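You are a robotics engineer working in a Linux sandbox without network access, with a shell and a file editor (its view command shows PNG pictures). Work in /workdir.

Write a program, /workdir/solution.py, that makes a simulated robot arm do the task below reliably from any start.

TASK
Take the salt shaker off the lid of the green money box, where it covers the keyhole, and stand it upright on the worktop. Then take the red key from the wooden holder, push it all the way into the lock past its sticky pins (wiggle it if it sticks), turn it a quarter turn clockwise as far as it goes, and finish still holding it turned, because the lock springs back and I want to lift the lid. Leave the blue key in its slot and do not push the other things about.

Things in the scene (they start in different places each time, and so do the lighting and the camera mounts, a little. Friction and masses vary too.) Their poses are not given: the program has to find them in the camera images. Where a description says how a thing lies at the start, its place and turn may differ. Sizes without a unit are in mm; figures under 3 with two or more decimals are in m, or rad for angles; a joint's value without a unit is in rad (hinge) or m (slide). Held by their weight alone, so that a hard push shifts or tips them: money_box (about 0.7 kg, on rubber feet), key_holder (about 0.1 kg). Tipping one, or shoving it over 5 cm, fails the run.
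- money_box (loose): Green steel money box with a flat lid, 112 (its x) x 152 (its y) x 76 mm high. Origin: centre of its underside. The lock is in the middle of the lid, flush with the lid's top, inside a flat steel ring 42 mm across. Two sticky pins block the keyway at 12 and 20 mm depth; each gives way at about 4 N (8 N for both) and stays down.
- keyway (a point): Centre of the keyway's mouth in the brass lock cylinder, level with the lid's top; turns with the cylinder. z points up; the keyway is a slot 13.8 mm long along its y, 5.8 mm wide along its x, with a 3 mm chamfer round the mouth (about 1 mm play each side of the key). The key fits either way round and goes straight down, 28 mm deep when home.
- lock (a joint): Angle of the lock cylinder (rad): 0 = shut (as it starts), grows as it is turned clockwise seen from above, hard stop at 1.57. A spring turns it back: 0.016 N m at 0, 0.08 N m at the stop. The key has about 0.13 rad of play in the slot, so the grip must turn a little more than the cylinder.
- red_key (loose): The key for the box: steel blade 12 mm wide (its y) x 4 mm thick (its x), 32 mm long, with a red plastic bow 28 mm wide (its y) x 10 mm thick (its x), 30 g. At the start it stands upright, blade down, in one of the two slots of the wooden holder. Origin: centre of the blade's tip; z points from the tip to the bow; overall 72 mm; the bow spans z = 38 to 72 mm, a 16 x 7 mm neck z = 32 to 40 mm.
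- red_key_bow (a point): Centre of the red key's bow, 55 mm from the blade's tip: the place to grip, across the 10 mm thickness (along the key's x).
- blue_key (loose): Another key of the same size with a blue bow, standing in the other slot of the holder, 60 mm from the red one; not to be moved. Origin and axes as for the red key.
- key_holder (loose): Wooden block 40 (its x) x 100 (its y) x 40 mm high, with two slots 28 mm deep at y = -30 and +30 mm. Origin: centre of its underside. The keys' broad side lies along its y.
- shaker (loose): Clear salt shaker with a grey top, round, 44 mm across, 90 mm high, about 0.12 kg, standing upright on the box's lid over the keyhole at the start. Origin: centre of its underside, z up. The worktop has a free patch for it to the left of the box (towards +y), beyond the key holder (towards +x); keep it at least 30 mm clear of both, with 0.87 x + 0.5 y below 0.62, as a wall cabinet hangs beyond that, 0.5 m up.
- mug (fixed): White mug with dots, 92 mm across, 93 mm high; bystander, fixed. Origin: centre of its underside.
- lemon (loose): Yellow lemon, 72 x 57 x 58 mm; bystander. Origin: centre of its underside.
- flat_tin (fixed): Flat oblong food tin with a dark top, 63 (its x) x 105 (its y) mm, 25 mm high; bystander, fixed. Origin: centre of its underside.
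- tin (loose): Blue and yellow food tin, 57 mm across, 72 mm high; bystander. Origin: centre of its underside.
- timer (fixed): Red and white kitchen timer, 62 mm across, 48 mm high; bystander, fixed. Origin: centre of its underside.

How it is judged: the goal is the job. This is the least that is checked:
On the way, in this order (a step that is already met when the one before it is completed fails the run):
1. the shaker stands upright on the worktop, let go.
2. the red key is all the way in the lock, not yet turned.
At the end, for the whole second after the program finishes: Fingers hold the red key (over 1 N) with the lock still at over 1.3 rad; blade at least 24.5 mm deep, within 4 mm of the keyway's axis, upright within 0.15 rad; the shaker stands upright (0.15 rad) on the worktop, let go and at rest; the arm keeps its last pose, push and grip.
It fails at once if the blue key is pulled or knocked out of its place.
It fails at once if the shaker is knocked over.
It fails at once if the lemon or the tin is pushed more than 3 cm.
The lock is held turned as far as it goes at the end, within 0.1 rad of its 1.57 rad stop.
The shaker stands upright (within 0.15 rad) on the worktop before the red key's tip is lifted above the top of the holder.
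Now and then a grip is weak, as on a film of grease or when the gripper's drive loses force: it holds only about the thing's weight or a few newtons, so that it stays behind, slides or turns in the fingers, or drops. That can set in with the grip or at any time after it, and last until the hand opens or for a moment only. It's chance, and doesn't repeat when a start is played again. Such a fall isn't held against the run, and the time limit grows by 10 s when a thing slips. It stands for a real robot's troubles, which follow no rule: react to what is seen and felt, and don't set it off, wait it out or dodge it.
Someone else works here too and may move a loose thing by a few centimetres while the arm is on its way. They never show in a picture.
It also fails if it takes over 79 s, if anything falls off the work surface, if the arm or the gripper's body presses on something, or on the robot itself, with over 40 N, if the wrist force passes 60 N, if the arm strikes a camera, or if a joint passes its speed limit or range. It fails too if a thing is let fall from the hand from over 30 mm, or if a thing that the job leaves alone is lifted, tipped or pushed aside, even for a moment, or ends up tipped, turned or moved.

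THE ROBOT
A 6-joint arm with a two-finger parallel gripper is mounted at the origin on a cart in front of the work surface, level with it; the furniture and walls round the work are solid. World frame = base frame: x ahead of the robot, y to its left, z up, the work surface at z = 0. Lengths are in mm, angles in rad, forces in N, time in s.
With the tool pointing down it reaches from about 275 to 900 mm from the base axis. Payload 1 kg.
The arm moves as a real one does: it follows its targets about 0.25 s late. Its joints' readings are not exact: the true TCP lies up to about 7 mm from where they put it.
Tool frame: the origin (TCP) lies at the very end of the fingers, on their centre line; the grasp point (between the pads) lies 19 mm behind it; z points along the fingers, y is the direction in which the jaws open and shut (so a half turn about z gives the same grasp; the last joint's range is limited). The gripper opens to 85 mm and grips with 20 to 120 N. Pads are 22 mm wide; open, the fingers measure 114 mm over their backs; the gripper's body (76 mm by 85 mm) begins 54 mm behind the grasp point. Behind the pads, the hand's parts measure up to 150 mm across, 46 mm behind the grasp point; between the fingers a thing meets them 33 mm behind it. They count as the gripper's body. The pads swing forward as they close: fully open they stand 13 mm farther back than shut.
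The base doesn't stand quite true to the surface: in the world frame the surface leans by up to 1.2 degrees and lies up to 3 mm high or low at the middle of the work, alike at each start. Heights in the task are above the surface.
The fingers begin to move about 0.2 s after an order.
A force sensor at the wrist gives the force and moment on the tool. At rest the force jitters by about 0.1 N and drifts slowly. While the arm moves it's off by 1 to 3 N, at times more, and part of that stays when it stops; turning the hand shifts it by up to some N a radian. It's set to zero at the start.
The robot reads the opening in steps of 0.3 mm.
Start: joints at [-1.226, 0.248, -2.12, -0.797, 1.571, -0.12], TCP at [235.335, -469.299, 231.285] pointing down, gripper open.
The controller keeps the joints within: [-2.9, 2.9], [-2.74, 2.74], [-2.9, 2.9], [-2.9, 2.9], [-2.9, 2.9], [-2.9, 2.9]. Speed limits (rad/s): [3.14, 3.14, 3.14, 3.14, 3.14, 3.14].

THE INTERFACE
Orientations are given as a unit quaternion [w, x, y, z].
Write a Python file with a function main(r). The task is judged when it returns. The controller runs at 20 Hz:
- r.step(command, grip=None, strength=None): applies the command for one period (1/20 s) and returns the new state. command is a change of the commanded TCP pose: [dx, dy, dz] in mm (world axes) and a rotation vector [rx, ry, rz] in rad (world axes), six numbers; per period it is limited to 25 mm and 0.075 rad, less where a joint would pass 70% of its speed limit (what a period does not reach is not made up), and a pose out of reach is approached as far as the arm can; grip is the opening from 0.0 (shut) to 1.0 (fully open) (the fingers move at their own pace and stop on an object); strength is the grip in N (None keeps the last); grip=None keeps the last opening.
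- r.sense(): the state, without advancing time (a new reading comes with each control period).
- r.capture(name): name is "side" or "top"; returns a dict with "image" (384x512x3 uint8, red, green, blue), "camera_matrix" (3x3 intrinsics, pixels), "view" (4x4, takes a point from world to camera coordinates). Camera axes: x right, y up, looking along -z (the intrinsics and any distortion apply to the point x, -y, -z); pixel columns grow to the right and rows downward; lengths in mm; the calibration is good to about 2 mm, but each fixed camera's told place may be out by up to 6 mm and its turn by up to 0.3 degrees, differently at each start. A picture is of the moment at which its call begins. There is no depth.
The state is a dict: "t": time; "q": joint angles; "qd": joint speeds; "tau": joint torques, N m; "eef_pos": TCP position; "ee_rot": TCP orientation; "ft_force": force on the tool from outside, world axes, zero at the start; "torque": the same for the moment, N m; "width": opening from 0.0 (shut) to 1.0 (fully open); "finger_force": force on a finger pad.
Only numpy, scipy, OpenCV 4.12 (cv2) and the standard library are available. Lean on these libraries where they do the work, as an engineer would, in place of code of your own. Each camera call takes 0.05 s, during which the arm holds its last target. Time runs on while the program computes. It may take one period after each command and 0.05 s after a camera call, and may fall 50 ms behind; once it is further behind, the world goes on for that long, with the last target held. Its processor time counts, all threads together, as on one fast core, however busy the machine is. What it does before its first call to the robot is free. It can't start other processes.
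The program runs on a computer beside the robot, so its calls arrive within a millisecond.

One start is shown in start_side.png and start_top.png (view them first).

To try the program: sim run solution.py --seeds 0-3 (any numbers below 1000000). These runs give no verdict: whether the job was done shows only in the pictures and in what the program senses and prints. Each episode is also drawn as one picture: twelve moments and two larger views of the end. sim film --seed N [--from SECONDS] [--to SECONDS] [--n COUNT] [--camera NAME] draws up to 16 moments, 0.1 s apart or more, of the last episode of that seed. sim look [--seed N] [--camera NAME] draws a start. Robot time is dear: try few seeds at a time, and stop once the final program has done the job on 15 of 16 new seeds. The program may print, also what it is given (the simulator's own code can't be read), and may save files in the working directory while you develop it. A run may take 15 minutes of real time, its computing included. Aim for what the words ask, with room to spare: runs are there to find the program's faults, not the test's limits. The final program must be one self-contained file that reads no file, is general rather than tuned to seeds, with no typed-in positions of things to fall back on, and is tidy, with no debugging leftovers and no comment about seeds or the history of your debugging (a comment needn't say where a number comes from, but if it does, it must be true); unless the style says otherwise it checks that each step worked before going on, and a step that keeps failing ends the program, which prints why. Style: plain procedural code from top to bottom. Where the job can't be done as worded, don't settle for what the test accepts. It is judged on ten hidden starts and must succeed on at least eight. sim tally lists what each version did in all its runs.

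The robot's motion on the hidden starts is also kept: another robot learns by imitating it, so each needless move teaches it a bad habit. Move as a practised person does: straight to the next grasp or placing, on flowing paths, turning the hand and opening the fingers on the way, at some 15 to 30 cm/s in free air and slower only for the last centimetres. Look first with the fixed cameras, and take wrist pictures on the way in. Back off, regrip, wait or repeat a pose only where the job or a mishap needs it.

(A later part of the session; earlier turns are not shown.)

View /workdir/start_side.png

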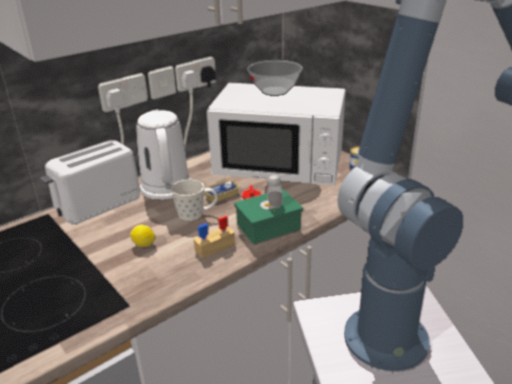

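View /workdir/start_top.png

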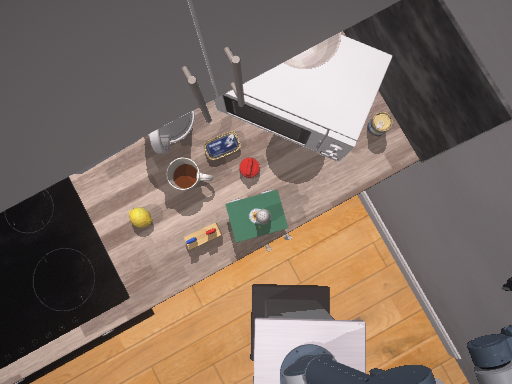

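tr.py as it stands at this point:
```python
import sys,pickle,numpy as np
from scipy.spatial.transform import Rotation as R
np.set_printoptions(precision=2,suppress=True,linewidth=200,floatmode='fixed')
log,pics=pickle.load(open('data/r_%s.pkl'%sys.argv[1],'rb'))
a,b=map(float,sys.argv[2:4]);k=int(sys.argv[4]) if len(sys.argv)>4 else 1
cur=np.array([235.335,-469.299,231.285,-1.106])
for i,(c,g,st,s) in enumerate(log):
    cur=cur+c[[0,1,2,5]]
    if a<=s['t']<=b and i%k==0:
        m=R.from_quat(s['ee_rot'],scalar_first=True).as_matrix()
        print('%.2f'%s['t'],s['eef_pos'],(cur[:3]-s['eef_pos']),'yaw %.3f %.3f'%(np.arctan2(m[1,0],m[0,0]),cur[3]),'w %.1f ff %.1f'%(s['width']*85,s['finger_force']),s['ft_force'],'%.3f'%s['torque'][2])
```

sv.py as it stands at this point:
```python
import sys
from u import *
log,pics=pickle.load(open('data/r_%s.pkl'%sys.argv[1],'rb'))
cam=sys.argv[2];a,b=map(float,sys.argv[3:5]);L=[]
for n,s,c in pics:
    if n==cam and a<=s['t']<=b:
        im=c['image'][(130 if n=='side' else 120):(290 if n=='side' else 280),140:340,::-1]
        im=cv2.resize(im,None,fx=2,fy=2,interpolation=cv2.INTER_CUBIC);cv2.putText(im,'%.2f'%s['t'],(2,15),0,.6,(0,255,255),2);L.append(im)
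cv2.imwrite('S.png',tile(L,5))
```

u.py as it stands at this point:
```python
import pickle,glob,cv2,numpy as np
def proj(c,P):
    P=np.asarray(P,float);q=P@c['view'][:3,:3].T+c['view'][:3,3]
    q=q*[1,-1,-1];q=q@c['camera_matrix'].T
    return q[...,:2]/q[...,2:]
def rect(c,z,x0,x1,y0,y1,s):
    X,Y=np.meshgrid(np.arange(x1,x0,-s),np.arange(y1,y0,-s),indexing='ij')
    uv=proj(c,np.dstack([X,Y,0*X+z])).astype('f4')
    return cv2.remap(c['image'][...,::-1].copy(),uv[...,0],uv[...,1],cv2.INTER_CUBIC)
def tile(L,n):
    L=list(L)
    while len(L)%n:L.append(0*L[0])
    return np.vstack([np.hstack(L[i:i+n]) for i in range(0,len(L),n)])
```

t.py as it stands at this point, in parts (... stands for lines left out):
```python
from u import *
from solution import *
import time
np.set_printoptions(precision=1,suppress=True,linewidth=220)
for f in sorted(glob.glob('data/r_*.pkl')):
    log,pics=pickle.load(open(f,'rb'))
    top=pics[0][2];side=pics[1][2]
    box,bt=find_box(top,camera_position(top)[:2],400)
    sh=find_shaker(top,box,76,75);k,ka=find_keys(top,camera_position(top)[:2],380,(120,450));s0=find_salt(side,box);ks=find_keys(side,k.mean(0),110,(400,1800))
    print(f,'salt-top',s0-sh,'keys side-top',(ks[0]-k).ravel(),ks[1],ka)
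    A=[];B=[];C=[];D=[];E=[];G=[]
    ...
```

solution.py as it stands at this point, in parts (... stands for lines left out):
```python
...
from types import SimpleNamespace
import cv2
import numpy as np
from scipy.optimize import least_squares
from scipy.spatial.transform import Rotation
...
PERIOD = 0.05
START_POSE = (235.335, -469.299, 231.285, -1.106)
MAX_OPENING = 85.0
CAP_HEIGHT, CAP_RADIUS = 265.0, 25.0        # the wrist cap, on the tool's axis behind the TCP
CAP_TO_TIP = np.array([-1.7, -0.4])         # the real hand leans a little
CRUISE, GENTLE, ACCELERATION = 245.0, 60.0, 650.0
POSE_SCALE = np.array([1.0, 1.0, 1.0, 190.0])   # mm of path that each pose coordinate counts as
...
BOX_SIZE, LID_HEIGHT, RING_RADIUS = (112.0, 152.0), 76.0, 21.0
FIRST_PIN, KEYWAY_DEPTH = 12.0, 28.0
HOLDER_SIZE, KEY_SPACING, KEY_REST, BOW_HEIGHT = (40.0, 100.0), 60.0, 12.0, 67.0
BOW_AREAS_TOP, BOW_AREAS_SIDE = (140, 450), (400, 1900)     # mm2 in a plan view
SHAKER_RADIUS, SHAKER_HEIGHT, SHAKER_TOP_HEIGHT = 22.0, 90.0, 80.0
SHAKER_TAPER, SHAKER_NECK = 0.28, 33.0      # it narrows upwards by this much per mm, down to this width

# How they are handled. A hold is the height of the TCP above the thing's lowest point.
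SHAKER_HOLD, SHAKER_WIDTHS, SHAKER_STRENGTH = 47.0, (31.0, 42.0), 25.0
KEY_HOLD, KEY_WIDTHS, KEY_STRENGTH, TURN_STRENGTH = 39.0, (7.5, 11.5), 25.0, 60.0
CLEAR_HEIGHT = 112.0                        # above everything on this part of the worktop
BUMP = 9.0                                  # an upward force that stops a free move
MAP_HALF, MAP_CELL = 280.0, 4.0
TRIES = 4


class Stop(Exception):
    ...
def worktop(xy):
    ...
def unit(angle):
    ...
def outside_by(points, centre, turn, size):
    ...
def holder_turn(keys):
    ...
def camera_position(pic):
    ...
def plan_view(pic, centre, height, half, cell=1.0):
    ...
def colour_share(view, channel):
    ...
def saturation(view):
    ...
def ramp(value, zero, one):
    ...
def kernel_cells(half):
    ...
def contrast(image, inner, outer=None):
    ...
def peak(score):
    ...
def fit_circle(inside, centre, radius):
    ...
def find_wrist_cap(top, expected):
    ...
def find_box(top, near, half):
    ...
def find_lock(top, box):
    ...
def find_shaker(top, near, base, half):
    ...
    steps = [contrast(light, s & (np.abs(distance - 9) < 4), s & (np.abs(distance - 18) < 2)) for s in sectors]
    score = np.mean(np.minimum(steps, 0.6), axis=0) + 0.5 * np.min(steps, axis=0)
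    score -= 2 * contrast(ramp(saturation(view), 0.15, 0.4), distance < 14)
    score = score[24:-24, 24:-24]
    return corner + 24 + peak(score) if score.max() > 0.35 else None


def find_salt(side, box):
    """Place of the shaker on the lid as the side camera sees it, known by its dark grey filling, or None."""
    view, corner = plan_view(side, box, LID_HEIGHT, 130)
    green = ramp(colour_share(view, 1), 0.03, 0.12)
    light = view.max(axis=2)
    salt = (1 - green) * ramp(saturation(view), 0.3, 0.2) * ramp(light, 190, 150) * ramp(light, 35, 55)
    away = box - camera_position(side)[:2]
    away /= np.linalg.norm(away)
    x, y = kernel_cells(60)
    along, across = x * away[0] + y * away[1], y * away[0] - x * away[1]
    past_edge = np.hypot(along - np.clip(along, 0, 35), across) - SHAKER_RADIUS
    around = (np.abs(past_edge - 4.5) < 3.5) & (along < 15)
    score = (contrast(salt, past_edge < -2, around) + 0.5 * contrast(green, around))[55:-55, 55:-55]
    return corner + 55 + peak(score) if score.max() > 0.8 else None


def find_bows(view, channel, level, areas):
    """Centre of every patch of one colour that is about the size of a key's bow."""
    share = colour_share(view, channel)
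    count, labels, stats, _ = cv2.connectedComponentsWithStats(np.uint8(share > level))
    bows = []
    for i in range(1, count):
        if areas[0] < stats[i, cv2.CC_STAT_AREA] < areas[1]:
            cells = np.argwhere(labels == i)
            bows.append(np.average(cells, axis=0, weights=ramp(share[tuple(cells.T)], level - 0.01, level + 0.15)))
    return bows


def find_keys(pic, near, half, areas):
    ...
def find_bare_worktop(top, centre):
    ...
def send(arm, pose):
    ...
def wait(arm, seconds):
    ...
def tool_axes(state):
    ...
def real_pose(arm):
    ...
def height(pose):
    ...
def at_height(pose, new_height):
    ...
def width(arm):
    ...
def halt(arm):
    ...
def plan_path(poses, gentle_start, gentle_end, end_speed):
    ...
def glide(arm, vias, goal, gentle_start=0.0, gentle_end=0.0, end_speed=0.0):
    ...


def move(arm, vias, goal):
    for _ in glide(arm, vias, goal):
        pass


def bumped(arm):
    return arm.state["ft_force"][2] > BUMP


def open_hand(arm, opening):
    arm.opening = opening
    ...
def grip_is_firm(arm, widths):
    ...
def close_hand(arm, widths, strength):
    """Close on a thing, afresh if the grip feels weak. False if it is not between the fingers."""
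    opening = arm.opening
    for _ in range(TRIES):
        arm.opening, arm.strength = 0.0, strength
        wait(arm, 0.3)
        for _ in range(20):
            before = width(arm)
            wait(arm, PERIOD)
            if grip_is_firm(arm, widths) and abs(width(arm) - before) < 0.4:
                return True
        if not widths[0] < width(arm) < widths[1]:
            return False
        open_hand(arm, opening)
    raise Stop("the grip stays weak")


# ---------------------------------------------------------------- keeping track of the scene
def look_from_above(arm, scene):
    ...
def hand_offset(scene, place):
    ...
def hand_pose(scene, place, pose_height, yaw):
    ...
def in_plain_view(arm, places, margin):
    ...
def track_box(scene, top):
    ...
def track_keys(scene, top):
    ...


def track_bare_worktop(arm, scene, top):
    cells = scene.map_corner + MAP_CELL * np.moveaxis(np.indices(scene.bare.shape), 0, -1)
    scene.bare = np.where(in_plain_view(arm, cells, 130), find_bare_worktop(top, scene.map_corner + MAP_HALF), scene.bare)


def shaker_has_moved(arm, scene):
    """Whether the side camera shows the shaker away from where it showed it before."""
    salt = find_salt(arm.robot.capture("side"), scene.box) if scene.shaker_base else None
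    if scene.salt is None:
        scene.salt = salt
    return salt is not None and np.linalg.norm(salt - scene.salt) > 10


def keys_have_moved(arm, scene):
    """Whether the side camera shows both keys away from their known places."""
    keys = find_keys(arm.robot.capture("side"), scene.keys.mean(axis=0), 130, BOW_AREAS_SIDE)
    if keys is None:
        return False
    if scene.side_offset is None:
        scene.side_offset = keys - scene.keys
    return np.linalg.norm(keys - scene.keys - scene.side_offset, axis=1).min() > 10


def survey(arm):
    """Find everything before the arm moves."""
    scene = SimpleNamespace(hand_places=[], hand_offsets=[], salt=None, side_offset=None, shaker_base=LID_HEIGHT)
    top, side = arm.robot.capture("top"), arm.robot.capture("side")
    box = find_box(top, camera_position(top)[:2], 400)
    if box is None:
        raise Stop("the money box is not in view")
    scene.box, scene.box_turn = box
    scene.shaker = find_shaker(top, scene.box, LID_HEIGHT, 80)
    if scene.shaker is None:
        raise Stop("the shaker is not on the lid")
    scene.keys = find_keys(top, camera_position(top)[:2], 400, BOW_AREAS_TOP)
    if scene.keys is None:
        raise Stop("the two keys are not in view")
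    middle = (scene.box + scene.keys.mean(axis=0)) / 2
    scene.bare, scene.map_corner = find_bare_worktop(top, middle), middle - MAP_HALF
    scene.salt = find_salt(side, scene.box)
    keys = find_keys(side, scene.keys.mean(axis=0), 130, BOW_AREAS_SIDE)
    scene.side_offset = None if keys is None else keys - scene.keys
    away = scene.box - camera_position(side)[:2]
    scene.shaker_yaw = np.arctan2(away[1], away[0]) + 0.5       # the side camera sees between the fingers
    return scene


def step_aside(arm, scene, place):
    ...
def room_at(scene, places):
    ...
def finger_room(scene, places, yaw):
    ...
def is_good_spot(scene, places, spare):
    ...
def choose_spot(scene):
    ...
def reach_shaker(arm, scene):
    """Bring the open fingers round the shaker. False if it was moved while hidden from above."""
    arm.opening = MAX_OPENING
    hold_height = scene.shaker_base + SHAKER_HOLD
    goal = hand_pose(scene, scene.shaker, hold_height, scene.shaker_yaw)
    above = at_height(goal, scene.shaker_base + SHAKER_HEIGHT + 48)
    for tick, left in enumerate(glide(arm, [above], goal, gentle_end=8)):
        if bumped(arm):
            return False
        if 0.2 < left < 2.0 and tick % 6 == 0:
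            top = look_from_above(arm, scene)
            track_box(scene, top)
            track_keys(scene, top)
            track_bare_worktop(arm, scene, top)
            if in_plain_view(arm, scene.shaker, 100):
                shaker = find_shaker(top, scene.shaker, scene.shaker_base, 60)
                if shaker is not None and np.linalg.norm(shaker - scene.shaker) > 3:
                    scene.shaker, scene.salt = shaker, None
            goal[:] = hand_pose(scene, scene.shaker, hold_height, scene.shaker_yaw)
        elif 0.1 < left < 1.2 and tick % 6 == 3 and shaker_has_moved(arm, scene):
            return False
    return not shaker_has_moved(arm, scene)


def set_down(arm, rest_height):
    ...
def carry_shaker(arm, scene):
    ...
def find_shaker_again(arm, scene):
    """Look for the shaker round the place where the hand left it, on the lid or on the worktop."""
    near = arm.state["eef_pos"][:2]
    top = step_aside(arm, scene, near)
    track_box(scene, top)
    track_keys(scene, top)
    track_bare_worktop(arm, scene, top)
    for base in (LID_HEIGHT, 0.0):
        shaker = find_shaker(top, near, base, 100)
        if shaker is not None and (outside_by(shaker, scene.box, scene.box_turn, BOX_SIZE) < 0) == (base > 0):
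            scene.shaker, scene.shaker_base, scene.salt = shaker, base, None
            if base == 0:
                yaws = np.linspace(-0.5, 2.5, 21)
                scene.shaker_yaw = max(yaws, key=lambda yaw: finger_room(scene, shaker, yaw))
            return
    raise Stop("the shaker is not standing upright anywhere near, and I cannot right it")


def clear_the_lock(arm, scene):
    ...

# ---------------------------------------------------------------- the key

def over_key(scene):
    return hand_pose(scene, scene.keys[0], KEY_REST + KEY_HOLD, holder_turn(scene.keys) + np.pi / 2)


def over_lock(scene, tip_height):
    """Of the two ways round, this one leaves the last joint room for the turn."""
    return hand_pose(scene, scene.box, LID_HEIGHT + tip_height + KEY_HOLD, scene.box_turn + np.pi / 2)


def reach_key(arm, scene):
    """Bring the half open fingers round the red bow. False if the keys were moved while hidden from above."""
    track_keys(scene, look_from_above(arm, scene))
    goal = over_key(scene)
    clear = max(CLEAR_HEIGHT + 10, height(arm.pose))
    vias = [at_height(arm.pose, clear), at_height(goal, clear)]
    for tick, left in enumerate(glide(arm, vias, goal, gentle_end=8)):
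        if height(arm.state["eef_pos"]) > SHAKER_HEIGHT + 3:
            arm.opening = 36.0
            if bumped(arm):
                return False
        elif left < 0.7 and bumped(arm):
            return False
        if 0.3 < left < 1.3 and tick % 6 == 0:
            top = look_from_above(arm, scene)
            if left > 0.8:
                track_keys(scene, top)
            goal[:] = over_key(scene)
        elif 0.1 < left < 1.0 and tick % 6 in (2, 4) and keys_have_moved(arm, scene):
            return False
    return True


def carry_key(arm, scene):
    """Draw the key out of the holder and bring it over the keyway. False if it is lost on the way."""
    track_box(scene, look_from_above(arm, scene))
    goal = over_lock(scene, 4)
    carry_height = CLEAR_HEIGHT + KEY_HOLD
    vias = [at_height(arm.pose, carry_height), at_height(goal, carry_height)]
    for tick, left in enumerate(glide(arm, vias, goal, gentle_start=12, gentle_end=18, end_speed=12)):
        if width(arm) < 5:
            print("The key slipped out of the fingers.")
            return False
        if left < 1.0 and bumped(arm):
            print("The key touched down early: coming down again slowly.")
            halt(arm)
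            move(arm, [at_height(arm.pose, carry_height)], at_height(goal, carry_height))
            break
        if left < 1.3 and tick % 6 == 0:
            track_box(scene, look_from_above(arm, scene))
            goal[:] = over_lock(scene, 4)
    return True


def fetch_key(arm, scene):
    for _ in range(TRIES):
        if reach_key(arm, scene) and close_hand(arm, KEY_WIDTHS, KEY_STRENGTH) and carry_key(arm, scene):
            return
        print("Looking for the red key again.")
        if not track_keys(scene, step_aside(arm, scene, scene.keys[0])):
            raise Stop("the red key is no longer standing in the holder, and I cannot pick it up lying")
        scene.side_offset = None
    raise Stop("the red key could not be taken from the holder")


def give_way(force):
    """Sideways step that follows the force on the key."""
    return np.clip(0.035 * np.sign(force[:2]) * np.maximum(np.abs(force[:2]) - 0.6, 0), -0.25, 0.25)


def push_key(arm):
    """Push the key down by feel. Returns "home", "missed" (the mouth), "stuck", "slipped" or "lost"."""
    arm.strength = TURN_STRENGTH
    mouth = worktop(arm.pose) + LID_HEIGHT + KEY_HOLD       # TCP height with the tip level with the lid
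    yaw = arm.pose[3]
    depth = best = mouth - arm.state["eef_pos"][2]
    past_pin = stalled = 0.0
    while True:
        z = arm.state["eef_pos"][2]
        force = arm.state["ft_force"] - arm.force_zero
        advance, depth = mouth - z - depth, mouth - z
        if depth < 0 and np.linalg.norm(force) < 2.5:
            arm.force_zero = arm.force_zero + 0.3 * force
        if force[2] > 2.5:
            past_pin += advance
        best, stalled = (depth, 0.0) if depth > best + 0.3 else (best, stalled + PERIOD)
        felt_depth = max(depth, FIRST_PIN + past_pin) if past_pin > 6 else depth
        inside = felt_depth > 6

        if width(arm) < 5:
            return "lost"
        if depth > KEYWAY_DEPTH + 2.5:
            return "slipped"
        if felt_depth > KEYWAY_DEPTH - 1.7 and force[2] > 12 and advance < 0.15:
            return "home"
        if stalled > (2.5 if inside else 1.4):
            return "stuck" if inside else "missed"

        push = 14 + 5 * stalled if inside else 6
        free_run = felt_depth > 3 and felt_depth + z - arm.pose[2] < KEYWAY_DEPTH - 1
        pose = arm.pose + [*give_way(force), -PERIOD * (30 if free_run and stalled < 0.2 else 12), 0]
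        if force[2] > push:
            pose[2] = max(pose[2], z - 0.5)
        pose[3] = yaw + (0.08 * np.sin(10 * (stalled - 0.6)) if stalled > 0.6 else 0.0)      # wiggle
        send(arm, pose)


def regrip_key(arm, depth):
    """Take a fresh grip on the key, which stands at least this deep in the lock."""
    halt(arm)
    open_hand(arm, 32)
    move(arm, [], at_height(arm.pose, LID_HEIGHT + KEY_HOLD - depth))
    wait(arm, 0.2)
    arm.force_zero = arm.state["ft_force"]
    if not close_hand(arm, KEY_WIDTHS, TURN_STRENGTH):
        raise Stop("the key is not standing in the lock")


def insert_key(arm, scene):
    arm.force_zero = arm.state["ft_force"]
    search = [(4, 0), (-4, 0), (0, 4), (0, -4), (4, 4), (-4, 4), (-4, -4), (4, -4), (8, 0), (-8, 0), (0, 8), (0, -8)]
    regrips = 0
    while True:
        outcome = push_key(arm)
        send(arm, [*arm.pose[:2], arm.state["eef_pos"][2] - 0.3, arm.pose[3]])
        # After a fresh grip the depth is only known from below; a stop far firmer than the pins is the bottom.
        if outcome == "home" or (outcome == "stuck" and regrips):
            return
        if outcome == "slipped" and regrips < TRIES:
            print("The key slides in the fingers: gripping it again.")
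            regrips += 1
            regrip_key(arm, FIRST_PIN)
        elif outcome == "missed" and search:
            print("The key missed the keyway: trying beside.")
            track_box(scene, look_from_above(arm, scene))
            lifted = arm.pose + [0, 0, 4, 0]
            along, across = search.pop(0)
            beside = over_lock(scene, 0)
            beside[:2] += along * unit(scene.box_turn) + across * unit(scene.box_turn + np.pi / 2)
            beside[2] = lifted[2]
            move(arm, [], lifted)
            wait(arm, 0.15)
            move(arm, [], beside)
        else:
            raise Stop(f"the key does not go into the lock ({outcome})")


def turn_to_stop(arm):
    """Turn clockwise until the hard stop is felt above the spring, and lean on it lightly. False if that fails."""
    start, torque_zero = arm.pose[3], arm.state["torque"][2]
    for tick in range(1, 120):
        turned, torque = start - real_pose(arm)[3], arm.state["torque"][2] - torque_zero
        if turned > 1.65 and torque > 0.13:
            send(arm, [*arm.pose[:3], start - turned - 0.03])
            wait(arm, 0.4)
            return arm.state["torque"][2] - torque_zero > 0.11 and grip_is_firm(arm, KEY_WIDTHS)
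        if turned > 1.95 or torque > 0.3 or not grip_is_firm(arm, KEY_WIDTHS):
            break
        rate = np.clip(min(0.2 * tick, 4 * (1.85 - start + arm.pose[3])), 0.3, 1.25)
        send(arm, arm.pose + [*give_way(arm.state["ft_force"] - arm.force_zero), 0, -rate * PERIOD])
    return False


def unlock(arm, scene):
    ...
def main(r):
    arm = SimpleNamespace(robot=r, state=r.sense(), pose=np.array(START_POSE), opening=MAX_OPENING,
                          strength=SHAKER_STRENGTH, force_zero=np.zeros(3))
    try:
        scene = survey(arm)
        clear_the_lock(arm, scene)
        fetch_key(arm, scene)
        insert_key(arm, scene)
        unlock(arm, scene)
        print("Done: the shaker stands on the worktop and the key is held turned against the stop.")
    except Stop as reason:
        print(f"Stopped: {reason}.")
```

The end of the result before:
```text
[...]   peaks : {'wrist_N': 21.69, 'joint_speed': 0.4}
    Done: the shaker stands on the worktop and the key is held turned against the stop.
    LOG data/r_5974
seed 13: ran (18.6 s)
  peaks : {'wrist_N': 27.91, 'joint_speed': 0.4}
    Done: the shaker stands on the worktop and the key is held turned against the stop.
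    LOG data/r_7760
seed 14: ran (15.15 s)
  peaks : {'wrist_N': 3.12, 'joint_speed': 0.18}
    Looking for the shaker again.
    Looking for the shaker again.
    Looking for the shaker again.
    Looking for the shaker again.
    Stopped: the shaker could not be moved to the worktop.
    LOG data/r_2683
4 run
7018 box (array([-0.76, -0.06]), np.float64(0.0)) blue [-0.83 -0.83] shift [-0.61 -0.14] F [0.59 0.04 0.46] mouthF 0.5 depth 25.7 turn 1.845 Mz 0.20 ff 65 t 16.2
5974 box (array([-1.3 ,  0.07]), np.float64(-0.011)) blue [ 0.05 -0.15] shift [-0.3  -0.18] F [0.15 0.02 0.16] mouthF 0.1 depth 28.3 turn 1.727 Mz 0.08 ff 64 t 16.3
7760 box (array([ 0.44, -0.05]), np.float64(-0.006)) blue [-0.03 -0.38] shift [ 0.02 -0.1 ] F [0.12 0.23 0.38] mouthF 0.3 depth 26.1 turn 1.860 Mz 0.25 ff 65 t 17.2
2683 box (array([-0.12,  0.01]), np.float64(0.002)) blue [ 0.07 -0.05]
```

```bash
cd /workdir; python3 tr.py 7018 9 17 2; python3 tr.py 5974 12.5 17 2; python3 sv.py 2683 side 0 30
```

View /workdir/S.png

```text
9.00 [439.43 232.81 104.96] [ -8.35  -2.24 -38.61] yaw 2.018 2.071 w 36.0 ff 0.0 [-0.42 -0.68 -0.27] -0.007
9.15 [434.37 231.30  83.17] [ -3.47  -0.78 -26.26] yaw 2.054 2.071 w 36.0 ff 0.0 [-0.18 -0.79 -0.51] -0.001
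9.25 [433.47 231.04  72.59] [ -2.63  -0.53 -17.54] yaw 2.063 2.071 w 36.0 ff 0.0 [-0.11 -0.49 -0.31] -0.003
9.35 [432.65 230.83  64.92] [-1.81 -0.32 -9.86] yaw 2.067 2.071 w 36.0 ff 0.0 [-0.03  0.82 -0.40] -0.000
9.45 [432.09 230.74  60.30] [-1.25 -0.24 -5.24] yaw 2.069 2.071 w 36.0 ff 0.0 [0.09 0.69 0.22] -0.001
9.55 [431.70 230.70  57.88] [-0.85 -0.20 -2.82] yaw 2.070 2.071 w 22.7 ff 0.0 [ 0.06  0.41 -0.20] 0.003
9.65 [431.63 230.77  56.78] [-0.79 -0.26 -1.72] yaw 2.071 2.071 w 9.6 ff 30.6 [0.33 0.51 1.14] -0.018
9.80 [431.91 230.91  56.71] [-1.06 -0.40 -0.40] yaw 2.071 2.071 w 9.6 ff 31.5 [-2.08 -0.33  7.30] -0.006
9.90 [431.95 230.93  56.71] [-1.11 -0.42  4.47] yaw 2.071 2.071 w 9.6 ff 31.4 [-1.86 -0.24  7.11] -0.011
10.00 [431.68 230.80  56.84] [-0.83 -0.30 10.41] yaw 2.071 2.071 w 9.6 ff 30.4 [0.51 1.08 0.01] -0.011
10.10 [430.29 230.35  59.43] [ 0.55  0.15 17.51] yaw 2.071 2.071 w 9.6 ff 30.4 [ 0.69  1.33 -0.25] 0.001
10.20 [430.42 230.36  65.92] [ 0.42  0.14 27.23] yaw 2.071 2.071 w 9.6 ff 30.4 [ 0.27  0.09 -0.99] 0.001
10.30 [430.14 230.21  75.88] [ 0.85  0.16 39.80] yaw 2.071 2.071 w 9.6 ff 30.4 [ 0.66 -0.23 -0.84] -0.009
10.40 [428.75 229.67  89.98] [ 6.72 -3.26 47.77] yaw 2.071 2.061 w 9.6 ff 30.4 [ 0.06 -0.19 -0.63] 0.001
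10.55 [431.22 229.90 118.10] [ 23.13 -20.19  36.25] yaw 2.070 2.019 w 9.6 ff 30.4 [0.67 1.66 0.43] -0.000
10.65 [437.49 223.86 133.36] [ 34.32 -29.62  22.15] yaw 2.055 1.981 w 9.6 ff 30.4 [-1.14  1.41  0.51] 0.004
10.75 [450.17 213.65 144.76] [ 39.13 -34.93  10.96] yaw 2.029 1.942 w 9.6 ff 30.4 [-0.42  0.38  0.45] -0.007
10.90 [471.03 194.39 151.56] [ 44.64 -39.06   4.45] yaw 1.980 1.884 w 9.6 ff 30.4 [-0.66  1.67 -1.19] -0.002
11.00 [488.40 180.07 155.31] [ 44.79 -40.28   0.71] yaw 1.945 1.846 w 9.6 ff 30.4 [ 0.75  1.43 -0.03] 0.004
11.10 [506.05 164.45 156.06] [ 41.72 -37.59  -2.45] yaw 1.906 1.814 w 9.6 ff 30.3 [-0.67  0.20 -0.79] -0.007
11.25 [529.97 143.11 155.38] [ 28.56 -26.00 -11.70] yaw 1.853 1.790 w 9.6 ff 30.3 [-0.18 -0.92 -0.55] -0.006
11.35 [543.16 131.75 151.93] [ 15.81 -15.09 -14.42] yaw 1.825 1.789 w 9.6 ff 30.3 [ 0.93 -0.27  0.82] -0.013
11.45 [549.63 124.00 144.42] [  9.36  -7.38 -12.90] yaw 1.807 1.789 w 9.6 ff 30.3 [-0.24 -0.00 -0.75] -0.004
11.60 [555.29 119.03 135.97] [  3.47  -2.58 -11.47] yaw 1.795 1.789 w 9.6 ff 30.3 [ 0.06  0.21 -0.62] 0.002
11.70 [557.11 117.82 131.06] [ 1.65 -1.37 -7.76] yaw 1.793 1.789 w 9.1 ff 64.1 [ 0.72  0.25 -0.57] 0.003
11.80 [558.12 117.19 127.18] [ 0.64 -0.74 -5.08] yaw 1.791 1.789 w 9.1 ff 64.1 [0.47 0.16 0.04] 0.000
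11.90 [559.04 116.92 125.18] [-0.28 -0.47 -4.28] yaw 1.790 1.789 w 9.1 ff 64.1 [0.09 0.34 0.01] -0.009
12.00 [559.64 116.78 123.74] [-0.88 -0.33 -4.04] yaw 1.790 1.789 w 9.1 ff 64.1 [0.32 0.60 0.19] -0.008
12.10 [560.05 116.71 122.51] [-1.29 -0.26 -4.02] yaw 1.790 1.789 w 9.1 ff 64.1 [0.20 0.62 0.30] -0.001
12.20 [559.63 116.61 120.87] [-0.87 -0.16 -3.57] yaw 1.790 1.789 w 9.1 ff 64.1 [ 0.23  0.28 -0.03] -0.004
12.30 [559.26 116.53 119.31] [-0.49 -0.09 -3.21] yaw 1.790 1.789 w 9.1 ff 64.1 [ 0.17  0.25 -0.19] -0.011
12.40 [559.25 116.52 118.10] [-0.49 -0.07 -3.20] yaw 1.790 1.789 w 9.1 ff 64.1 [0.64 0.25 0.11] -0.009
12.50 [559.25 116.52 116.89] [-0.48 -0.07 -4.09] yaw 1.789 1.789 w 9.1 ff 64.2 [0.60 0.27 0.13] -0.006
12.60 [559.25 116.53 115.53] [-0.49 -0.08 -5.73] yaw 1.789 1.789 w 9.1 ff 64.2 [0.86 0.27 0.32] -0.007
12.70 [559.26 116.53 113.42] [-0.49 -0.08 -6.62] yaw 1.789 1.789 w 9.1 ff 64.3 [ 1.14  0.27 -0.27] -0.012
12.80 [559.31 116.55 110.85] [-0.52 -0.11 -7.06] yaw 1.789 1.789 w 9.1 ff 64.9 [0.07 0.52 3.03] -0.017
12.90 [559.66 116.56 108.63] [-0.88 -0.12 -7.83] yaw 1.789 1.789 w 9.1 ff 65.0 [-0.45  0.33  3.89] 0.005
13.00 [559.67 116.57 105.61] [-0.89 -0.12 -7.82] yaw 1.790 1.789 w 9.1 ff 65.0 [0.00 0.34 3.99] -0.006
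13.10 [559.76 116.56 102.65] [-0.98 -0.11 -6.95] yaw 1.790 1.789 w 9.1 ff 65.5 [-0.99  0.09  8.02] -0.008
13.20 [559.91 116.58 100.23] [-1.19 -0.13 -5.73] yaw 1.790 1.789 w 9.1 ff 65.6 [-0.86  0.23  7.55] -0.012
13.30 [559.94 116.58  98.17] [-1.28 -0.14 -4.87] yaw 1.790 1.789 w 9.1 ff 65.6 [-1.24  0.17  7.71] -0.007
13.40 [559.95 116.58  96.56] [-1.34 -0.13 -4.46] yaw 1.790 1.789 w 9.1 ff 65.6 [-0.99  0.38  7.46] -0.011
13.50 [559.96 116.57  95.19] [-1.39 -0.13 -4.30] yaw 1.790 1.789 w 9.1 ff 65.6 [-0.89  0.15  7.91] 0.000
13.60 [560.61 116.65  94.74] [-2.12 -0.20 -5.05] yaw 1.790 1.789 w 9.1 ff 66.2 [-2.70  0.15 11.84] -0.001
13.70 [561.21 116.72  94.59] [-2.80 -0.27 -0.19] yaw 1.789 1.789 w 9.1 ff 67.0 [-6.23 -0.42 17.72] -0.028
13.80 [561.24 116.73  94.52] [-3.28 -0.31 -0.12] yaw 1.788 1.754 w 9.1 ff 67.4 [-7.13 -0.35 19.59] -0.016
13.90 [561.18 116.73  94.59] [-3.68 -0.32 -0.20] yaw 1.777 1.684 w 9.1 ff 66.7 [-4.09 -0.02 15.24] 0.010
14.00 [560.95 116.69  94.74] [-3.63 -0.28 -0.34] yaw 1.744 1.574 w 9.1 ff 65.9 [-0.79  0.42 10.48] 0.011
14.10 [560.61 116.65  94.80] [-3.33 -0.24 -0.40] yaw 1.680 1.449 w 9.1 ff 65.6 [-0.44  0.86  8.62] 0.007
14.20 [560.32 116.62  94.81] [-3.04 -0.21 -0.41] yaw 1.588 1.324 w 9.1 ff 65.4 [0.92 0.04 7.12] 0.021
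14.30 [560.38 116.62  94.84] [-3.05 -0.21 -0.44] yaw 1.480 1.199 w 9.1 ff 65.2 [2.28 1.11 6.07] 0.039
14.40 [560.46 116.60  94.86] [-3.03 -0.18 -0.46] yaw 1.363 1.074 w 9.1 ff 65.0 [3.21 0.71 5.38] 0.037
14.50 [560.54 116.57  94.87] [-2.94 -0.15 -0.48] yaw 1.241 0.949 w 9.1 ff 64.9 [4.40 0.19 4.29] 0.039
14.60 [560.62 116.53  94.89] [-2.77 -0.11 -0.50] yaw 1.118 0.824 w 9.1 ff 64.7 [5.51 0.92 3.61] 0.050
14.70 [560.61 116.47  94.90] [-2.44 -0.05 -0.50] yaw 0.993 0.699 w 9.1 ff 64.7 [4.26 1.83 4.39] 0.060
14.80 [560.64 116.40  94.89] [-2.21  0.05 -0.49] yaw 0.869 0.574 w 9.1 ff 64.7 [4.94 0.88 3.92] 0.072
14.90 [560.63 116.31  94.89] [-1.92  0.16 -0.49] yaw 0.744 0.449 w 9.1 ff 64.7 [5.20 1.48 4.07] 0.073
15.00 [560.59 116.23  94.88] [-1.53  0.26 -0.49] yaw 0.619 0.324 w 9.1 ff 64.8 [ 5.08 -0.34  4.32] 0.069
15.10 [560.66 116.13  94.89] [-1.30  0.35 -0.49] yaw 0.494 0.199 w 9.1 ff 65.0 [5.48 0.22 4.99] 0.076
15.20 [560.76 116.01  94.87] [-1.10  0.46 -0.48] yaw 0.370 0.106 w 9.1 ff 65.1 [3.45 0.09 4.39] 0.088
15.30 [560.84 115.92  94.87] [-1.00  0.56 -0.47] yaw 0.255 0.046 w 9.1 ff 65.2 [ 3.38 -0.52  5.38] 0.090
15.40 [560.91 115.84  94.86] [-0.91  0.62 -0.46] yaw 0.161 0.008 w 9.1 ff 65.2 [ 2.48 -0.81  5.56] 0.083
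15.50 [560.96 115.78  94.85] [-0.84  0.60 -0.45] yaw 0.090 -0.022 w 9.1 ff 65.3 [ 2.04 -1.05  5.88] 0.097
15.60 [561.00 115.74  94.85] [-0.78  0.59 -0.45] yaw 0.038 -0.052 w 9.1 ff 65.3 [ 2.04 -0.54  6.55] 0.091
15.70 [561.03 115.70  94.84] [-0.71  0.61 -0.44] yaw -0.003 -0.082 w 9.1 ff 65.4 [ 1.68 -1.00  6.71] 0.097
15.80 [561.05 115.65  94.83] [-0.70  0.62 -0.43] yaw -0.037 -0.050 w 9.1 ff 65.4 [ 1.30 -1.41  7.13] 0.167
15.90 [561.08 115.63  94.84] [-0.73  0.64 -0.44] yaw -0.053 -0.050 w 9.1 ff 65.4 [ 1.02 -1.41  6.78] 0.215
16.00 [561.08 115.63  94.83] [-0.74  0.65 -0.43] yaw -0.054 -0.050 w 9.1 ff 65.4 [ 1.01 -1.18  6.91] 0.206
16.10 [561.09 115.63  94.83] [-0.74  0.65 -0.43] yaw -0.053 -0.050 w 9.1 ff 65.4 [ 0.93 -1.03  6.84] 0.213
16.20 [561.09 115.63  94.83] [-0.74  0.64 -0.43] yaw -0.052 -0.050 w 9.1 ff 65.4 [ 0.97 -1.23  6.99] 0.200
12.55 [539.98 186.03 120.89] [-0.31 -0.14 -3.16] yaw 1.877 1.877 w 9.9 ff 5.4 [-0.02  0.37 -0.14] -0.003
12.65 [539.87 185.97 119.54] [-0.20 -0.07 -3.01] yaw 1.877 1.877 w 9.9 ff 5.4 [ 0.01  0.24 -0.15] -0.009
12.75 [539.84 185.91 118.28] [-0.17 -0.02 -2.95] yaw 1.877 1.877 w 9.9 ff 5.4 [-0.11  0.32 -0.03] -0.015
12.85 [539.77 185.88 116.99] [-0.10  0.01 -2.87] yaw 1.877 1.877 w 9.9 ff 5.4 [-0.25  0.11  0.12] -0.007
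12.95 [539.77 185.88 115.76] [-0.09  0.01 -4.64] yaw 1.877 1.877 w 9.9 ff 5.4 [-0.04  0.20 -0.30] -0.014
13.05 [539.85 185.96 114.13] [-0.18 -0.07 -6.01] yaw 1.877 1.877 w 9.9 ff 5.4 [0.36 0.24 0.06] -0.015
13.15 [539.74 185.92 111.62] [-0.07 -0.03 -6.50] yaw 1.877 1.877 w 9.9 ff 5.4 [ 0.00  0.23 -0.25] -0.008
13.25 [539.77 185.97 108.91] [-0.09 -0.08 -6.79] yaw 1.877 1.877 w 9.9 ff 5.6 [ 0.12 -0.13  0.79] -0.008
13.35 [540.23 186.09 106.87] [-0.57 -0.20 -7.74] yaw 1.877 1.877 w 9.1 ff 63.2 [-2.00 -0.08  4.37] -0.026
13.45 [540.24 186.07 103.79] [-0.67 -0.17 -7.66] yaw 1.877 1.877 w 9.1 ff 63.3 [-1.76 -0.10  4.07] -0.011
13.55 [540.20 186.04 100.68] [-0.72 -0.16 -7.55] yaw 1.877 1.877 w 9.1 ff 63.3 [-1.43 -0.33  4.18] -0.019
13.65 [540.30 186.07  98.21] [-0.95 -0.21 -6.28] yaw 1.877 1.877 w 9.1 ff 63.9 [-4.21 -1.04  8.46] -0.017
13.75 [540.29 186.06  95.76] [-1.18 -0.24 -5.04] yaw 1.877 1.877 w 9.1 ff 63.9 [-3.41 -1.07  8.68] -0.019
13.85 [540.27 186.05  94.00] [-1.38 -0.27 -4.47] yaw 1.877 1.877 w 9.1 ff 64.0 [-3.42 -0.91  8.76] -0.020
13.95 [540.25 186.03  92.63] [-1.56 -0.29 -4.30] yaw 1.877 1.877 w 9.1 ff 64.0 [-3.06 -0.74  8.72] -0.021
14.05 [540.34 186.05  91.93] [-1.84 -0.33 -4.80] yaw 1.877 1.877 w 9.1 ff 64.7 [-6.28 -1.67 13.98] -0.018
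14.15 [540.46 186.09  91.74] [-2.20 -0.43 -0.12] yaw 1.877 1.862 w 9.1 ff 65.6 [-10.15  -2.52  20.67] -0.019
14.25 [540.43 186.09  91.76] [-2.68 -0.57 -0.13] yaw 1.874 1.812 w 9.1 ff 65.5 [-8.87 -2.42 19.34] -0.016
14.35 [540.35 186.07  91.81] [-3.10 -0.68 -0.19] yaw 1.853 1.722 w 9.1 ff 65.1 [-6.04 -1.87 15.60] 0.023
14.45 [540.21 186.00  91.92] [-3.28 -0.70 -0.30] yaw 1.805 1.599 w 9.1 ff 64.5 [-2.76 -0.59 11.08] 0.029
14.55 [539.90 185.85  91.97] [-3.12 -0.56 -0.34] yaw 1.726 1.474 w 9.1 ff 64.3 [-1.29 -0.62  9.34] 0.020
14.65 [539.68 185.72  92.00] [-2.96 -0.45 -0.37] yaw 1.625 1.349 w 9.1 ff 64.0 [-0.41  0.63  8.50] 0.025
14.75 [539.78 185.70  92.03] [-3.05 -0.42 -0.41] yaw 1.511 1.224 w 9.1 ff 63.7 [2.04 0.31 6.45] 0.044
14.85 [539.93 185.66  92.07] [-3.09 -0.39 -0.45] yaw 1.391 1.099 w 9.1 ff 63.4 [2.99 0.13 5.45] 0.060
14.95 [540.09 185.60  92.10] [-3.07 -0.33 -0.48] yaw 1.269 0.974 w 9.1 ff 63.2 [ 4.94 -0.38  3.53] 0.060
15.05 [540.10 185.52  92.11] [-2.79 -0.25 -0.48] yaw 1.145 0.849 w 9.1 ff 63.1 [ 4.11 -0.43  3.32] 0.070
15.15 [540.13 185.40  92.11] [-2.57 -0.13 -0.48] yaw 1.020 0.724 w 9.1 ff 63.2 [3.59 0.76 3.92] 0.076
15.25 [540.18 185.27  92.11] [-2.38  0.01 -0.49] yaw 0.895 0.599 w 9.1 ff 63.2 [4.40 0.14 3.40] 0.077
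15.35 [540.28 185.10  92.12] [-2.20  0.17 -0.49] yaw 0.770 0.474 w 9.1 ff 63.2 [ 5.17 -0.65  3.34] 0.071
15.45 [540.28 184.95  92.11] [-1.90  0.32 -0.48] yaw 0.645 0.349 w 9.1 ff 63.3 [4.35 0.12 3.48] 0.081
15.55 [540.36 184.76  92.11] [-1.70  0.52 -0.49] yaw 0.520 0.235 w 9.1 ff 63.3 [ 4.42 -0.77  4.32] 0.094
15.65 [540.39 184.58  92.11] [-1.46  0.68 -0.48] yaw 0.399 0.160 w 9.1 ff 63.3 [ 4.25 -0.97  5.27] 0.103
15.75 [540.51 184.42  92.11] [-1.34  0.78 -0.48] yaw 0.293 0.112 w 9.1 ff 63.4 [ 3.46 -1.34  3.84] 0.101
15.85 [540.59 184.29  92.11] [-1.25  0.85 -0.48] yaw 0.211 0.080 w 9.1 ff 63.4 [ 2.24 -1.53  4.33] 0.100
15.95 [540.66 184.20  92.10] [-1.32  0.94 -0.48] yaw 0.156 0.154 w 9.1 ff 63.4 [ 1.66 -2.05  5.04] 0.100
16.05 [540.69 184.18  92.08] [-1.35  0.95 -0.45] yaw 0.146 0.154 w 9.1 ff 63.6 [ 1.59 -1.82  6.00] 0.103
16.15 [540.71 184.18  92.08] [-1.37  0.95 -0.45] yaw 0.147 0.154 w 9.1 ff 63.6 [ 1.38 -1.95  6.25] 0.106
16.25 [540.71 184.19  92.07] [-1.37  0.94 -0.45] yaw 0.150 0.154 w 9.1 ff 63.6 [ 1.38 -1.79  6.37] 0.089
```

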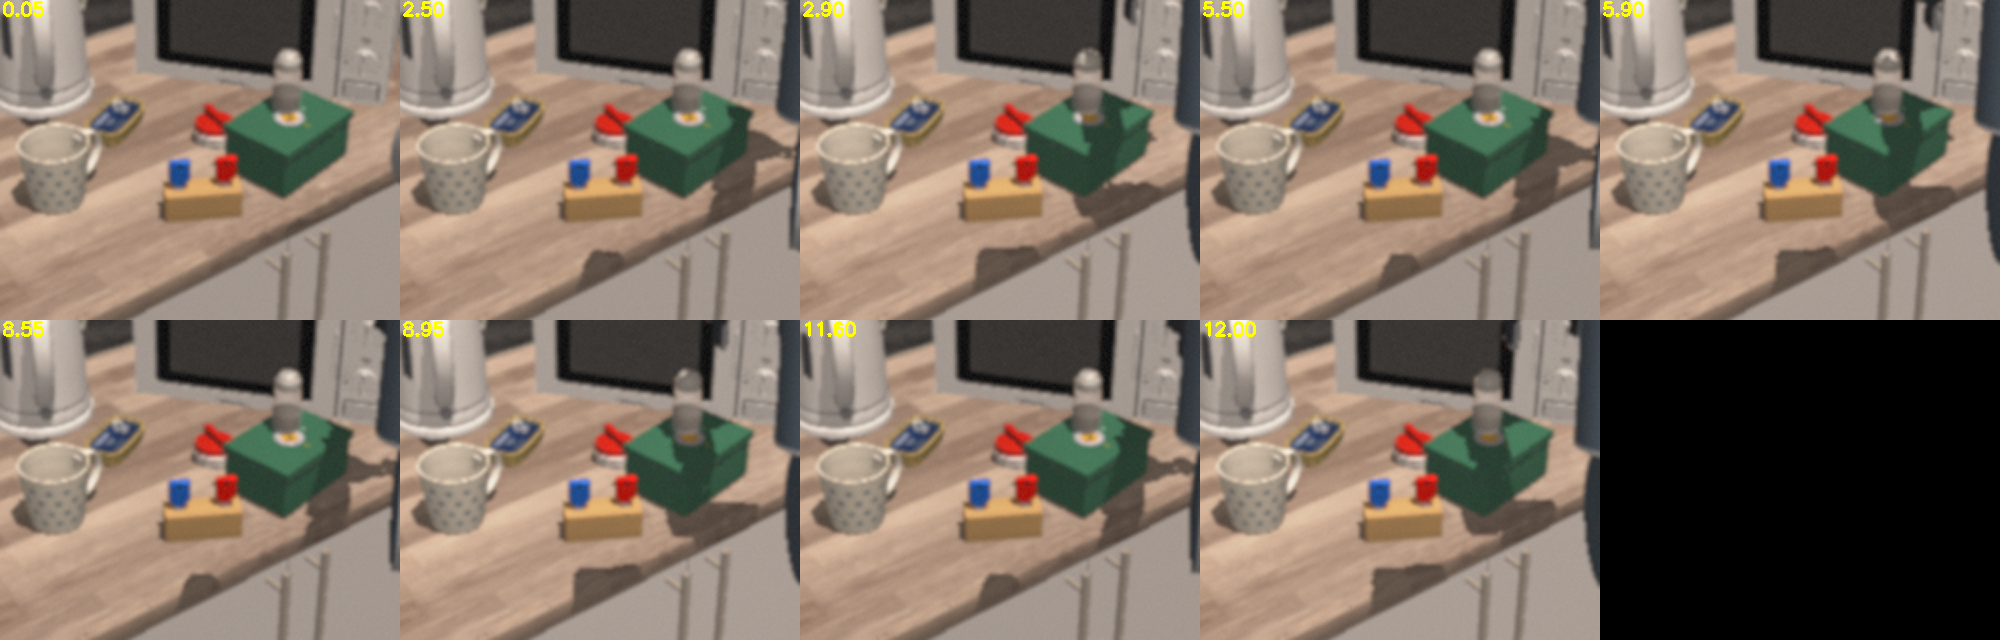

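```bash
cd /workdir; python3 tr.py 5974 9.5 12.6 3; python3 - <<'E'
s=open('solution.py').read()
def rep(a,b,n=1):
    global s
    assert s.count(a)>=1,a
    s=s.replace(a,b) if n==0 else s.replace(a,b,n)
a=s.index('def find_salt');b=s.index('def find_bows')
s=s[:a]+'''def lid_change(before, after, box, turn):
    """Area of the lid, in mm2, where green or brass has come or gone between two side pictures.

    Tints are compared, and the dark fingers and the blue arm left out, so that shadows and the robot do not count.
    """
    tints, usable = [], True
    for pic in (before, after):
        view, corner = plan_view(pic, box, LID_HEIGHT, 100, 2.0)
        brass = (view[..., 0] - view[..., 2]) / (view[..., 0] + 15.0)
        tints.append(ramp(colour_share(view, 1), 0.03, 0.16) - ramp(brass, 0.2, 0.4))
        robot = (colour_share(view, 2) > 0.03) | ((view.max(axis=2) < 60) & (tints[-1] < 0.5))
        usable &= cv2.dilate(np.uint8(robot), np.ones((7, 7))) == 0
    cells = corner + 2.0 * np.moveaxis(np.indices(usable.shape), 0, -1)
    changed = usable & (np.abs(tints[0] - tints[1]) > 0.7) & (outside_by(cells, box, turn, BOX_SIZE) < 0)
    return 4.0 * cv2.morphologyEx(np.uint8(changed), cv2.MORPH_OPEN, np.ones((3, 3))).sum()


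'''+s[b:]
a=s.index('def shaker_has_moved');b=s.index('def keys_have_moved')
s=s[:a]+'''def shaker_has_moved(arm, scene):
    """Whether the side camera shows the lid otherwise than when the shaker was last found."""
    side = arm.robot.capture("side")
    scene.side = scene.side or side
    return lid_change(scene.side, side, scene.box, scene.box_turn) > 200


'''+s[b:]
rep("hand_offsets=[], salt=None, side_offset=None,","hand_offsets=[],")
rep("    scene.salt = find_salt(side, scene.box)\n","    scene.side = side\n")
rep("scene.shaker, scene.salt = shaker, None","scene.shaker, scene.side = shaker, None")
rep("scene.shaker_base, scene.salt = shaker, base, None","scene.shaker_base, scene.side = shaker, base, None")
rep("elif 0.1 < left < 1.2 and tick % 6 == 3 and shaker_has_moved(arm, scene):\n            return False",
    "elif left > 0.1 and tick % 6 == 3 and not in_plain_view(arm, scene.shaker, 100) and shaker_has_moved(arm, scene):\n            return False")
# settle, real hold
rep("""            if grip_is_firm(arm, widths) and abs(width(arm) - before) < 0.4:
                return True""","""            if grip_is_firm(arm, widths) and abs(width(arm) - before) < 0.4:
                arm.pose[2] = arm.pose[2]
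                return True""")
rep("                arm.pose[2] = arm.pose[2]\n","")
rep("""            return False
    return True


def carry_key""","""            return False
    wait(arm, 0.15)
    return True


def carry_key""")
a=s.index('def over_lock');b=s.index('def reach_key')
s=s[:a]+'''def over_lock(scene, pose_height):
    """Of the two ways round, this one leaves the last joint room for the turn."""
    return hand_pose(scene, scene.box, pose_height, scene.box_turn + np.pi / 2)


'''+s[b:]
a=s.index('def carry_key');b=s.index('def push_key')
s=s[:a]+'''def carry_key(arm, scene):
    """Grip the key, draw it out and bring it over the keyway. False if it is missed or lost."""
    for _ in range(TRIES):
        if not close_hand(arm, KEY_WIDTHS, KEY_STRENGTH):
            return False
        start = arm.pose.copy()
        arm.key_hold = height(arm.state["eef_pos"]) - KEY_REST
        carry_height, end_height = CLEAR_HEIGHT + arm.key_hold, LID_HEIGHT + arm.key_hold + 4
        track_box(scene, look_from_above(arm, scene))
        goal = over_lock(scene, end_height)
        vias = [at_height(start, carry_height), at_height(goal, carry_height)]
        for tick, left in enumerate(glide(arm, vias, goal, gentle_start=12, gentle_end=18, end_speed=12)):
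            if width(arm) < 5:
                print("The key slipped out of the fingers.")
                return False
            if arm.state["eef_pos"][2] < start[2] + 10 and not grip_is_firm(arm, KEY_WIDTHS):
                break
            if left < 1.0 and bumped(arm):
                print("The key touched down early: coming down again slowly.")
                halt(arm)
                move(arm, [at_height(arm.pose, carry_height)], at_height(goal, carry_height))
                return True
            if 0.1 < left < 1.3 and tick % 6 == 0:
                track_box(scene, look_from_above(arm, scene))
                goal[:] = over_lock(scene, end_height)
        else:
            return True
        print("The grip on the key is weak: gripping it again in the holder.")
        halt(arm)
        move(arm, [], start)
        wait(arm, 0.2)
        open_hand(arm, KEY_OPENING)
    raise Stop("the grip on the key stays weak")


def fetch_key(arm, scene):
    for _ in range(TRIES):
        if reach_key(arm, scene) and carry_key(arm, scene):
            return
        print("Looking for the red key again.")
        if not track_keys(scene, step_aside(arm, scene, scene.keys[0])):
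            raise Stop("the red key is no longer standing in the holder, and I cannot pick it up lying")
        scene.side_offset = None
    raise Stop("the red key could not be taken from the holder")


def give_way(arm, force, slack):
    """Sideways step that follows the force on the key, keeping the target within slack of the arm."""
    step = np.clip(0.035 * np.sign(force[:2]) * np.maximum(np.abs(force[:2]) - 0.6, 0), -0.25, 0.25)
    lead = arm.pose[:2] - arm.state["eef_pos"][:2]
    return np.where((np.abs(lead) > slack) & (lead * step > 0), 0.0, step)


'''+s[b:]
rep("arm.opening = 36.0","arm.opening = KEY_OPENING")
rep("open_hand(arm, 32)","open_hand(arm, KEY_OPENING)")
rep("KEY_HOLD, KEY_WIDTHS, KEY_STRENGTH, TURN_STRENGTH = 39.0, (7.5, 11.5), 25.0, 60.0","KEY_HOLD, KEY_OPENING, KEY_WIDTHS, KEY_STRENGTH, TURN_STRENGTH = 39.0, 36.0, (7.5, 11.5), 25.0, 60.0")
rep("LID_HEIGHT + KEY_HOLD       # TCP","LID_HEIGHT + arm.key_hold   # TCP")
rep("""        force = arm.state["ft_force"] - arm.force_zero
        advance""","""        force = arm.state["ft_force"] - arm.force_zero
        advance""")
rep("""            arm.force_zero = arm.force_zero + 0.3 * force
""","""            arm.force_zero = arm.force_zero + 0.3 * force
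            arm.torque_zero += 0.3 * (arm.state["torque"][2] - arm.torque_zero)
""")
rep("""        pose = arm.pose + [*give_way(force), -PERIOD * (30 if free_run and stalled < 0.2 else 12), 0]""",
"""        speed = 30 if free_run and stalled < 0.2 else 8 if inside else 12
        pose = arm.pose + [*give_way(arm, force, 1.0 if inside else 2.5), -speed * PERIOD, 0]""")
rep("""    arm.force_zero = arm.state["ft_force"]
    if not close_hand""","""    zero_wrist(arm)
    arm.key_hold = KEY_HOLD
    if not close_hand""")
rep("""def insert_key(arm, scene):
    arm.force_zero = arm.state["ft_force"]
""","""def insert_key(arm, scene):
""")
rep("""        fetch_key(arm, scene)
        insert""","""        fetch_key(arm, scene)
        zero_wrist(arm)
        insert""")
rep('''def bumped(arm):''','''def zero_wrist(arm):
    arm.force_zero, arm.torque_zero = arm.state["ft_force"], arm.state["torque"][2]


def bumped(arm):''')
rep("strength=SHAKER_STRENGTH, force_zero=np.zeros(3))","strength=SHAKER_STRENGTH)")
rep("""    start, torque_zero = arm.pose[3], arm.state["torque"][2]""","""    start = arm.pose[3]""")
rep("[2] - torque_zero\n        if turned > 1.65 and torque > 0.13","[2] - arm.torque_zero\n        if turned > 1.65 and torque > 0.15")
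rep("""- torque_zero > 0.11""","""- arm.torque_zero > 0.14""")
rep("""give_way(arm.state["ft_force"] - arm.force_zero)""","""give_way(arm, arm.state["ft_force"] - arm.force_zero, 1.0)""")
rep("""            beside = over_lock(scene, 0)
            beside[:2] += along * unit(scene.box_turn) + across * unit(scene.box_turn + np.pi / 2)
            beside[2] = lifted[2]
""","""            beside = over_lock(scene, height(lifted))
            beside[:2] += along * unit(scene.box_turn) + across * unit(scene.box_turn + np.pi / 2)
""")
open('solution.py','w').write(s)
E
cat > t.py <<'E'
from u import *
from solution import *
for f in sorted(glob.glob('data/r_*.pkl')):
    log,pics=pickle.load(open(f,'rb'))
    top=pics[0][2];side=pics[1][2]
    box,bt=find_box(top,camera_position(top)[:2],400)
    tg=min([s['t'] for c,g,st,s in log if g==0]+[99])
    print(f,[int(lid_change(side,c,box,bt)) for n,s,c in pics[2:] if n=='side' and s['t']<=tg],'gone',[int(lid_change(side,c,box,bt)) for n,s,c in pics[2:] if n=='side' and tg+1.5<s['t']<tg+3.5][:2])
E
python3 t.py
```

```text
9.55 [405.33 361.57  60.52] [ 1.15  1.44 -5.65] yaw 1.761 1.763 w 36.0 ff 0.0 [ 0.41 -0.32 -0.12] 0.003
9.70 [406.12 362.49  56.87] [ 0.36  0.52 -2.00] yaw 1.762 1.763 w 22.7 ff 0.0 [ 0.34 -0.03 -0.10] -0.007
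9.85 [406.73 363.06  56.08] [-0.25 -0.05 -1.21] yaw 1.762 1.763 w 9.6 ff 30.1 [-0.57 -0.24  2.50] 0.000
10.05 [406.98 363.39  55.93] [-0.51 -0.37  5.07] yaw 1.763 1.763 w 9.6 ff 17.3 [0.29 0.25 1.47] -0.000
10.20 [406.03 362.61  56.60] [ 0.45  0.41 14.47] yaw 1.763 1.763 w 9.9 ff 5.4 [-0.12 -0.36 -1.14] -0.007
10.35 [406.32 362.86  65.64] [ 0.16  0.15 27.25] yaw 1.763 1.763 w 9.9 ff 5.4 [ 0.31  0.20 -1.04] 0.001
10.50 [405.84 362.51  82.38] [ 1.94 -1.23 45.03] yaw 1.763 1.764 w 9.9 ff 5.4 [-0.43  0.23 -0.92] -0.000
10.65 [406.35 362.82 109.91] [ 13.22 -17.21  40.95] yaw 1.768 1.774 w 9.9 ff 5.4 [-1.23  0.96 -0.35] -0.006
10.80 [413.93 354.20 136.70] [ 26.94 -36.93  18.55] yaw 1.777 1.793 w 9.9 ff 5.4 [0.03 0.27 0.41] 0.001
11.00 [434.81 325.82 151.70] [ 35.36 -47.51   3.87] yaw 1.794 1.815 w 9.9 ff 5.4 [0.71 0.75 0.74] -0.015
11.15 [455.55 298.21 154.40] [ 36.59 -49.12   1.41] yaw 1.811 1.833 w 9.9 ff 5.4 [ 0.36  0.14 -1.32] 0.006
11.35 [484.81 260.65 158.04] [ 36.47 -50.24  -2.41] yaw 1.833 1.860 w 9.9 ff 5.4 [-0.67  1.03 -0.64] -0.006
11.50 [506.86 231.79 158.23] [ 29.53 -41.47  -8.78] yaw 1.852 1.874 w 9.9 ff 5.4 [-0.21 -0.65 -0.19] -0.010
11.70 [528.19 201.34 151.82] [ 11.48 -15.39 -15.78] yaw 1.870 1.877 w 9.9 ff 5.4 [-0.25  0.15  0.21] -0.012
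11.85 [535.27 191.62 142.27] [  4.41  -5.69 -15.15] yaw 1.876 1.877 w 9.9 ff 5.4 [-0.04 -0.18 -0.73] -0.001
12.05 [539.04 187.58 130.51] [ 0.63 -1.69 -6.78] yaw 1.877 1.877 w 9.9 ff 5.4 [ 0.04 -0.18 -0.58] -0.001
12.20 [540.69 186.85 126.87] [-1.02 -0.96 -4.94] yaw 1.877 1.877 w 9.9 ff 5.4 [ 0.16  0.12 -0.30] 0.008
12.35 [540.32 186.33 123.88] [-0.64 -0.44 -3.76] yaw 1.877 1.877 w 9.9 ff 5.4 [ 0.14  0.09 -0.52] -0.010
12.50 [540.05 186.08 121.60] [-0.38 -0.19 -3.27] yaw 1.877 1.877 w 9.9 ff 5.4 [ 0.17  0.27 -0.04] -0.008
data/r_1404.pkl [0, 0, 0, 0, 0, 0, 0] gone [2068, 2104]
data/r_2683.pkl [0, 0, 0, 0, 0, 0, 0, 0] gone []
data/r_2815.pkl [0, 0, 0, 0, 0, 0, 0] gone [2708, 2704]
data/r_3012.pkl [0, 0, 0, 0, 0, 0] gone [1328, 1324]
data/r_3230.pkl [0, 0, 0, 0, 0, 0, 0] gone [1660, 1664]
data/r_3447.pkl [0, 0, 0, 0, 0, 0] gone [3004, 2088]
data/r_4061.pkl [0, 0, 0, 0, 0, 0] gone [2116, 2124]
data/r_5458.pkl [0, 0, 0, 0, 0, 0, 0] gone [2564, 2348]
data/r_5974.pkl [0, 0, 0, 0] gone []
data/r_6472.pkl [0, 0, 0, 0, 0, 0] gone [2392, 2008]
data/r_6757.pkl [0, 0, 0, 0, 0, 0] gone [1304, 1336]
data/r_7018.pkl [0, 0, 0, 0] gone []
data/r_7760.pkl [0, 0, 0, 0] gone []
data/r_8053.pkl [0, 0, 0, 0, 0, 0, 0] gone [2100, 2100]
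data/r_8327.pkl [0, 0, 0, 0, 0, 0] gone [2316, 1960]
```

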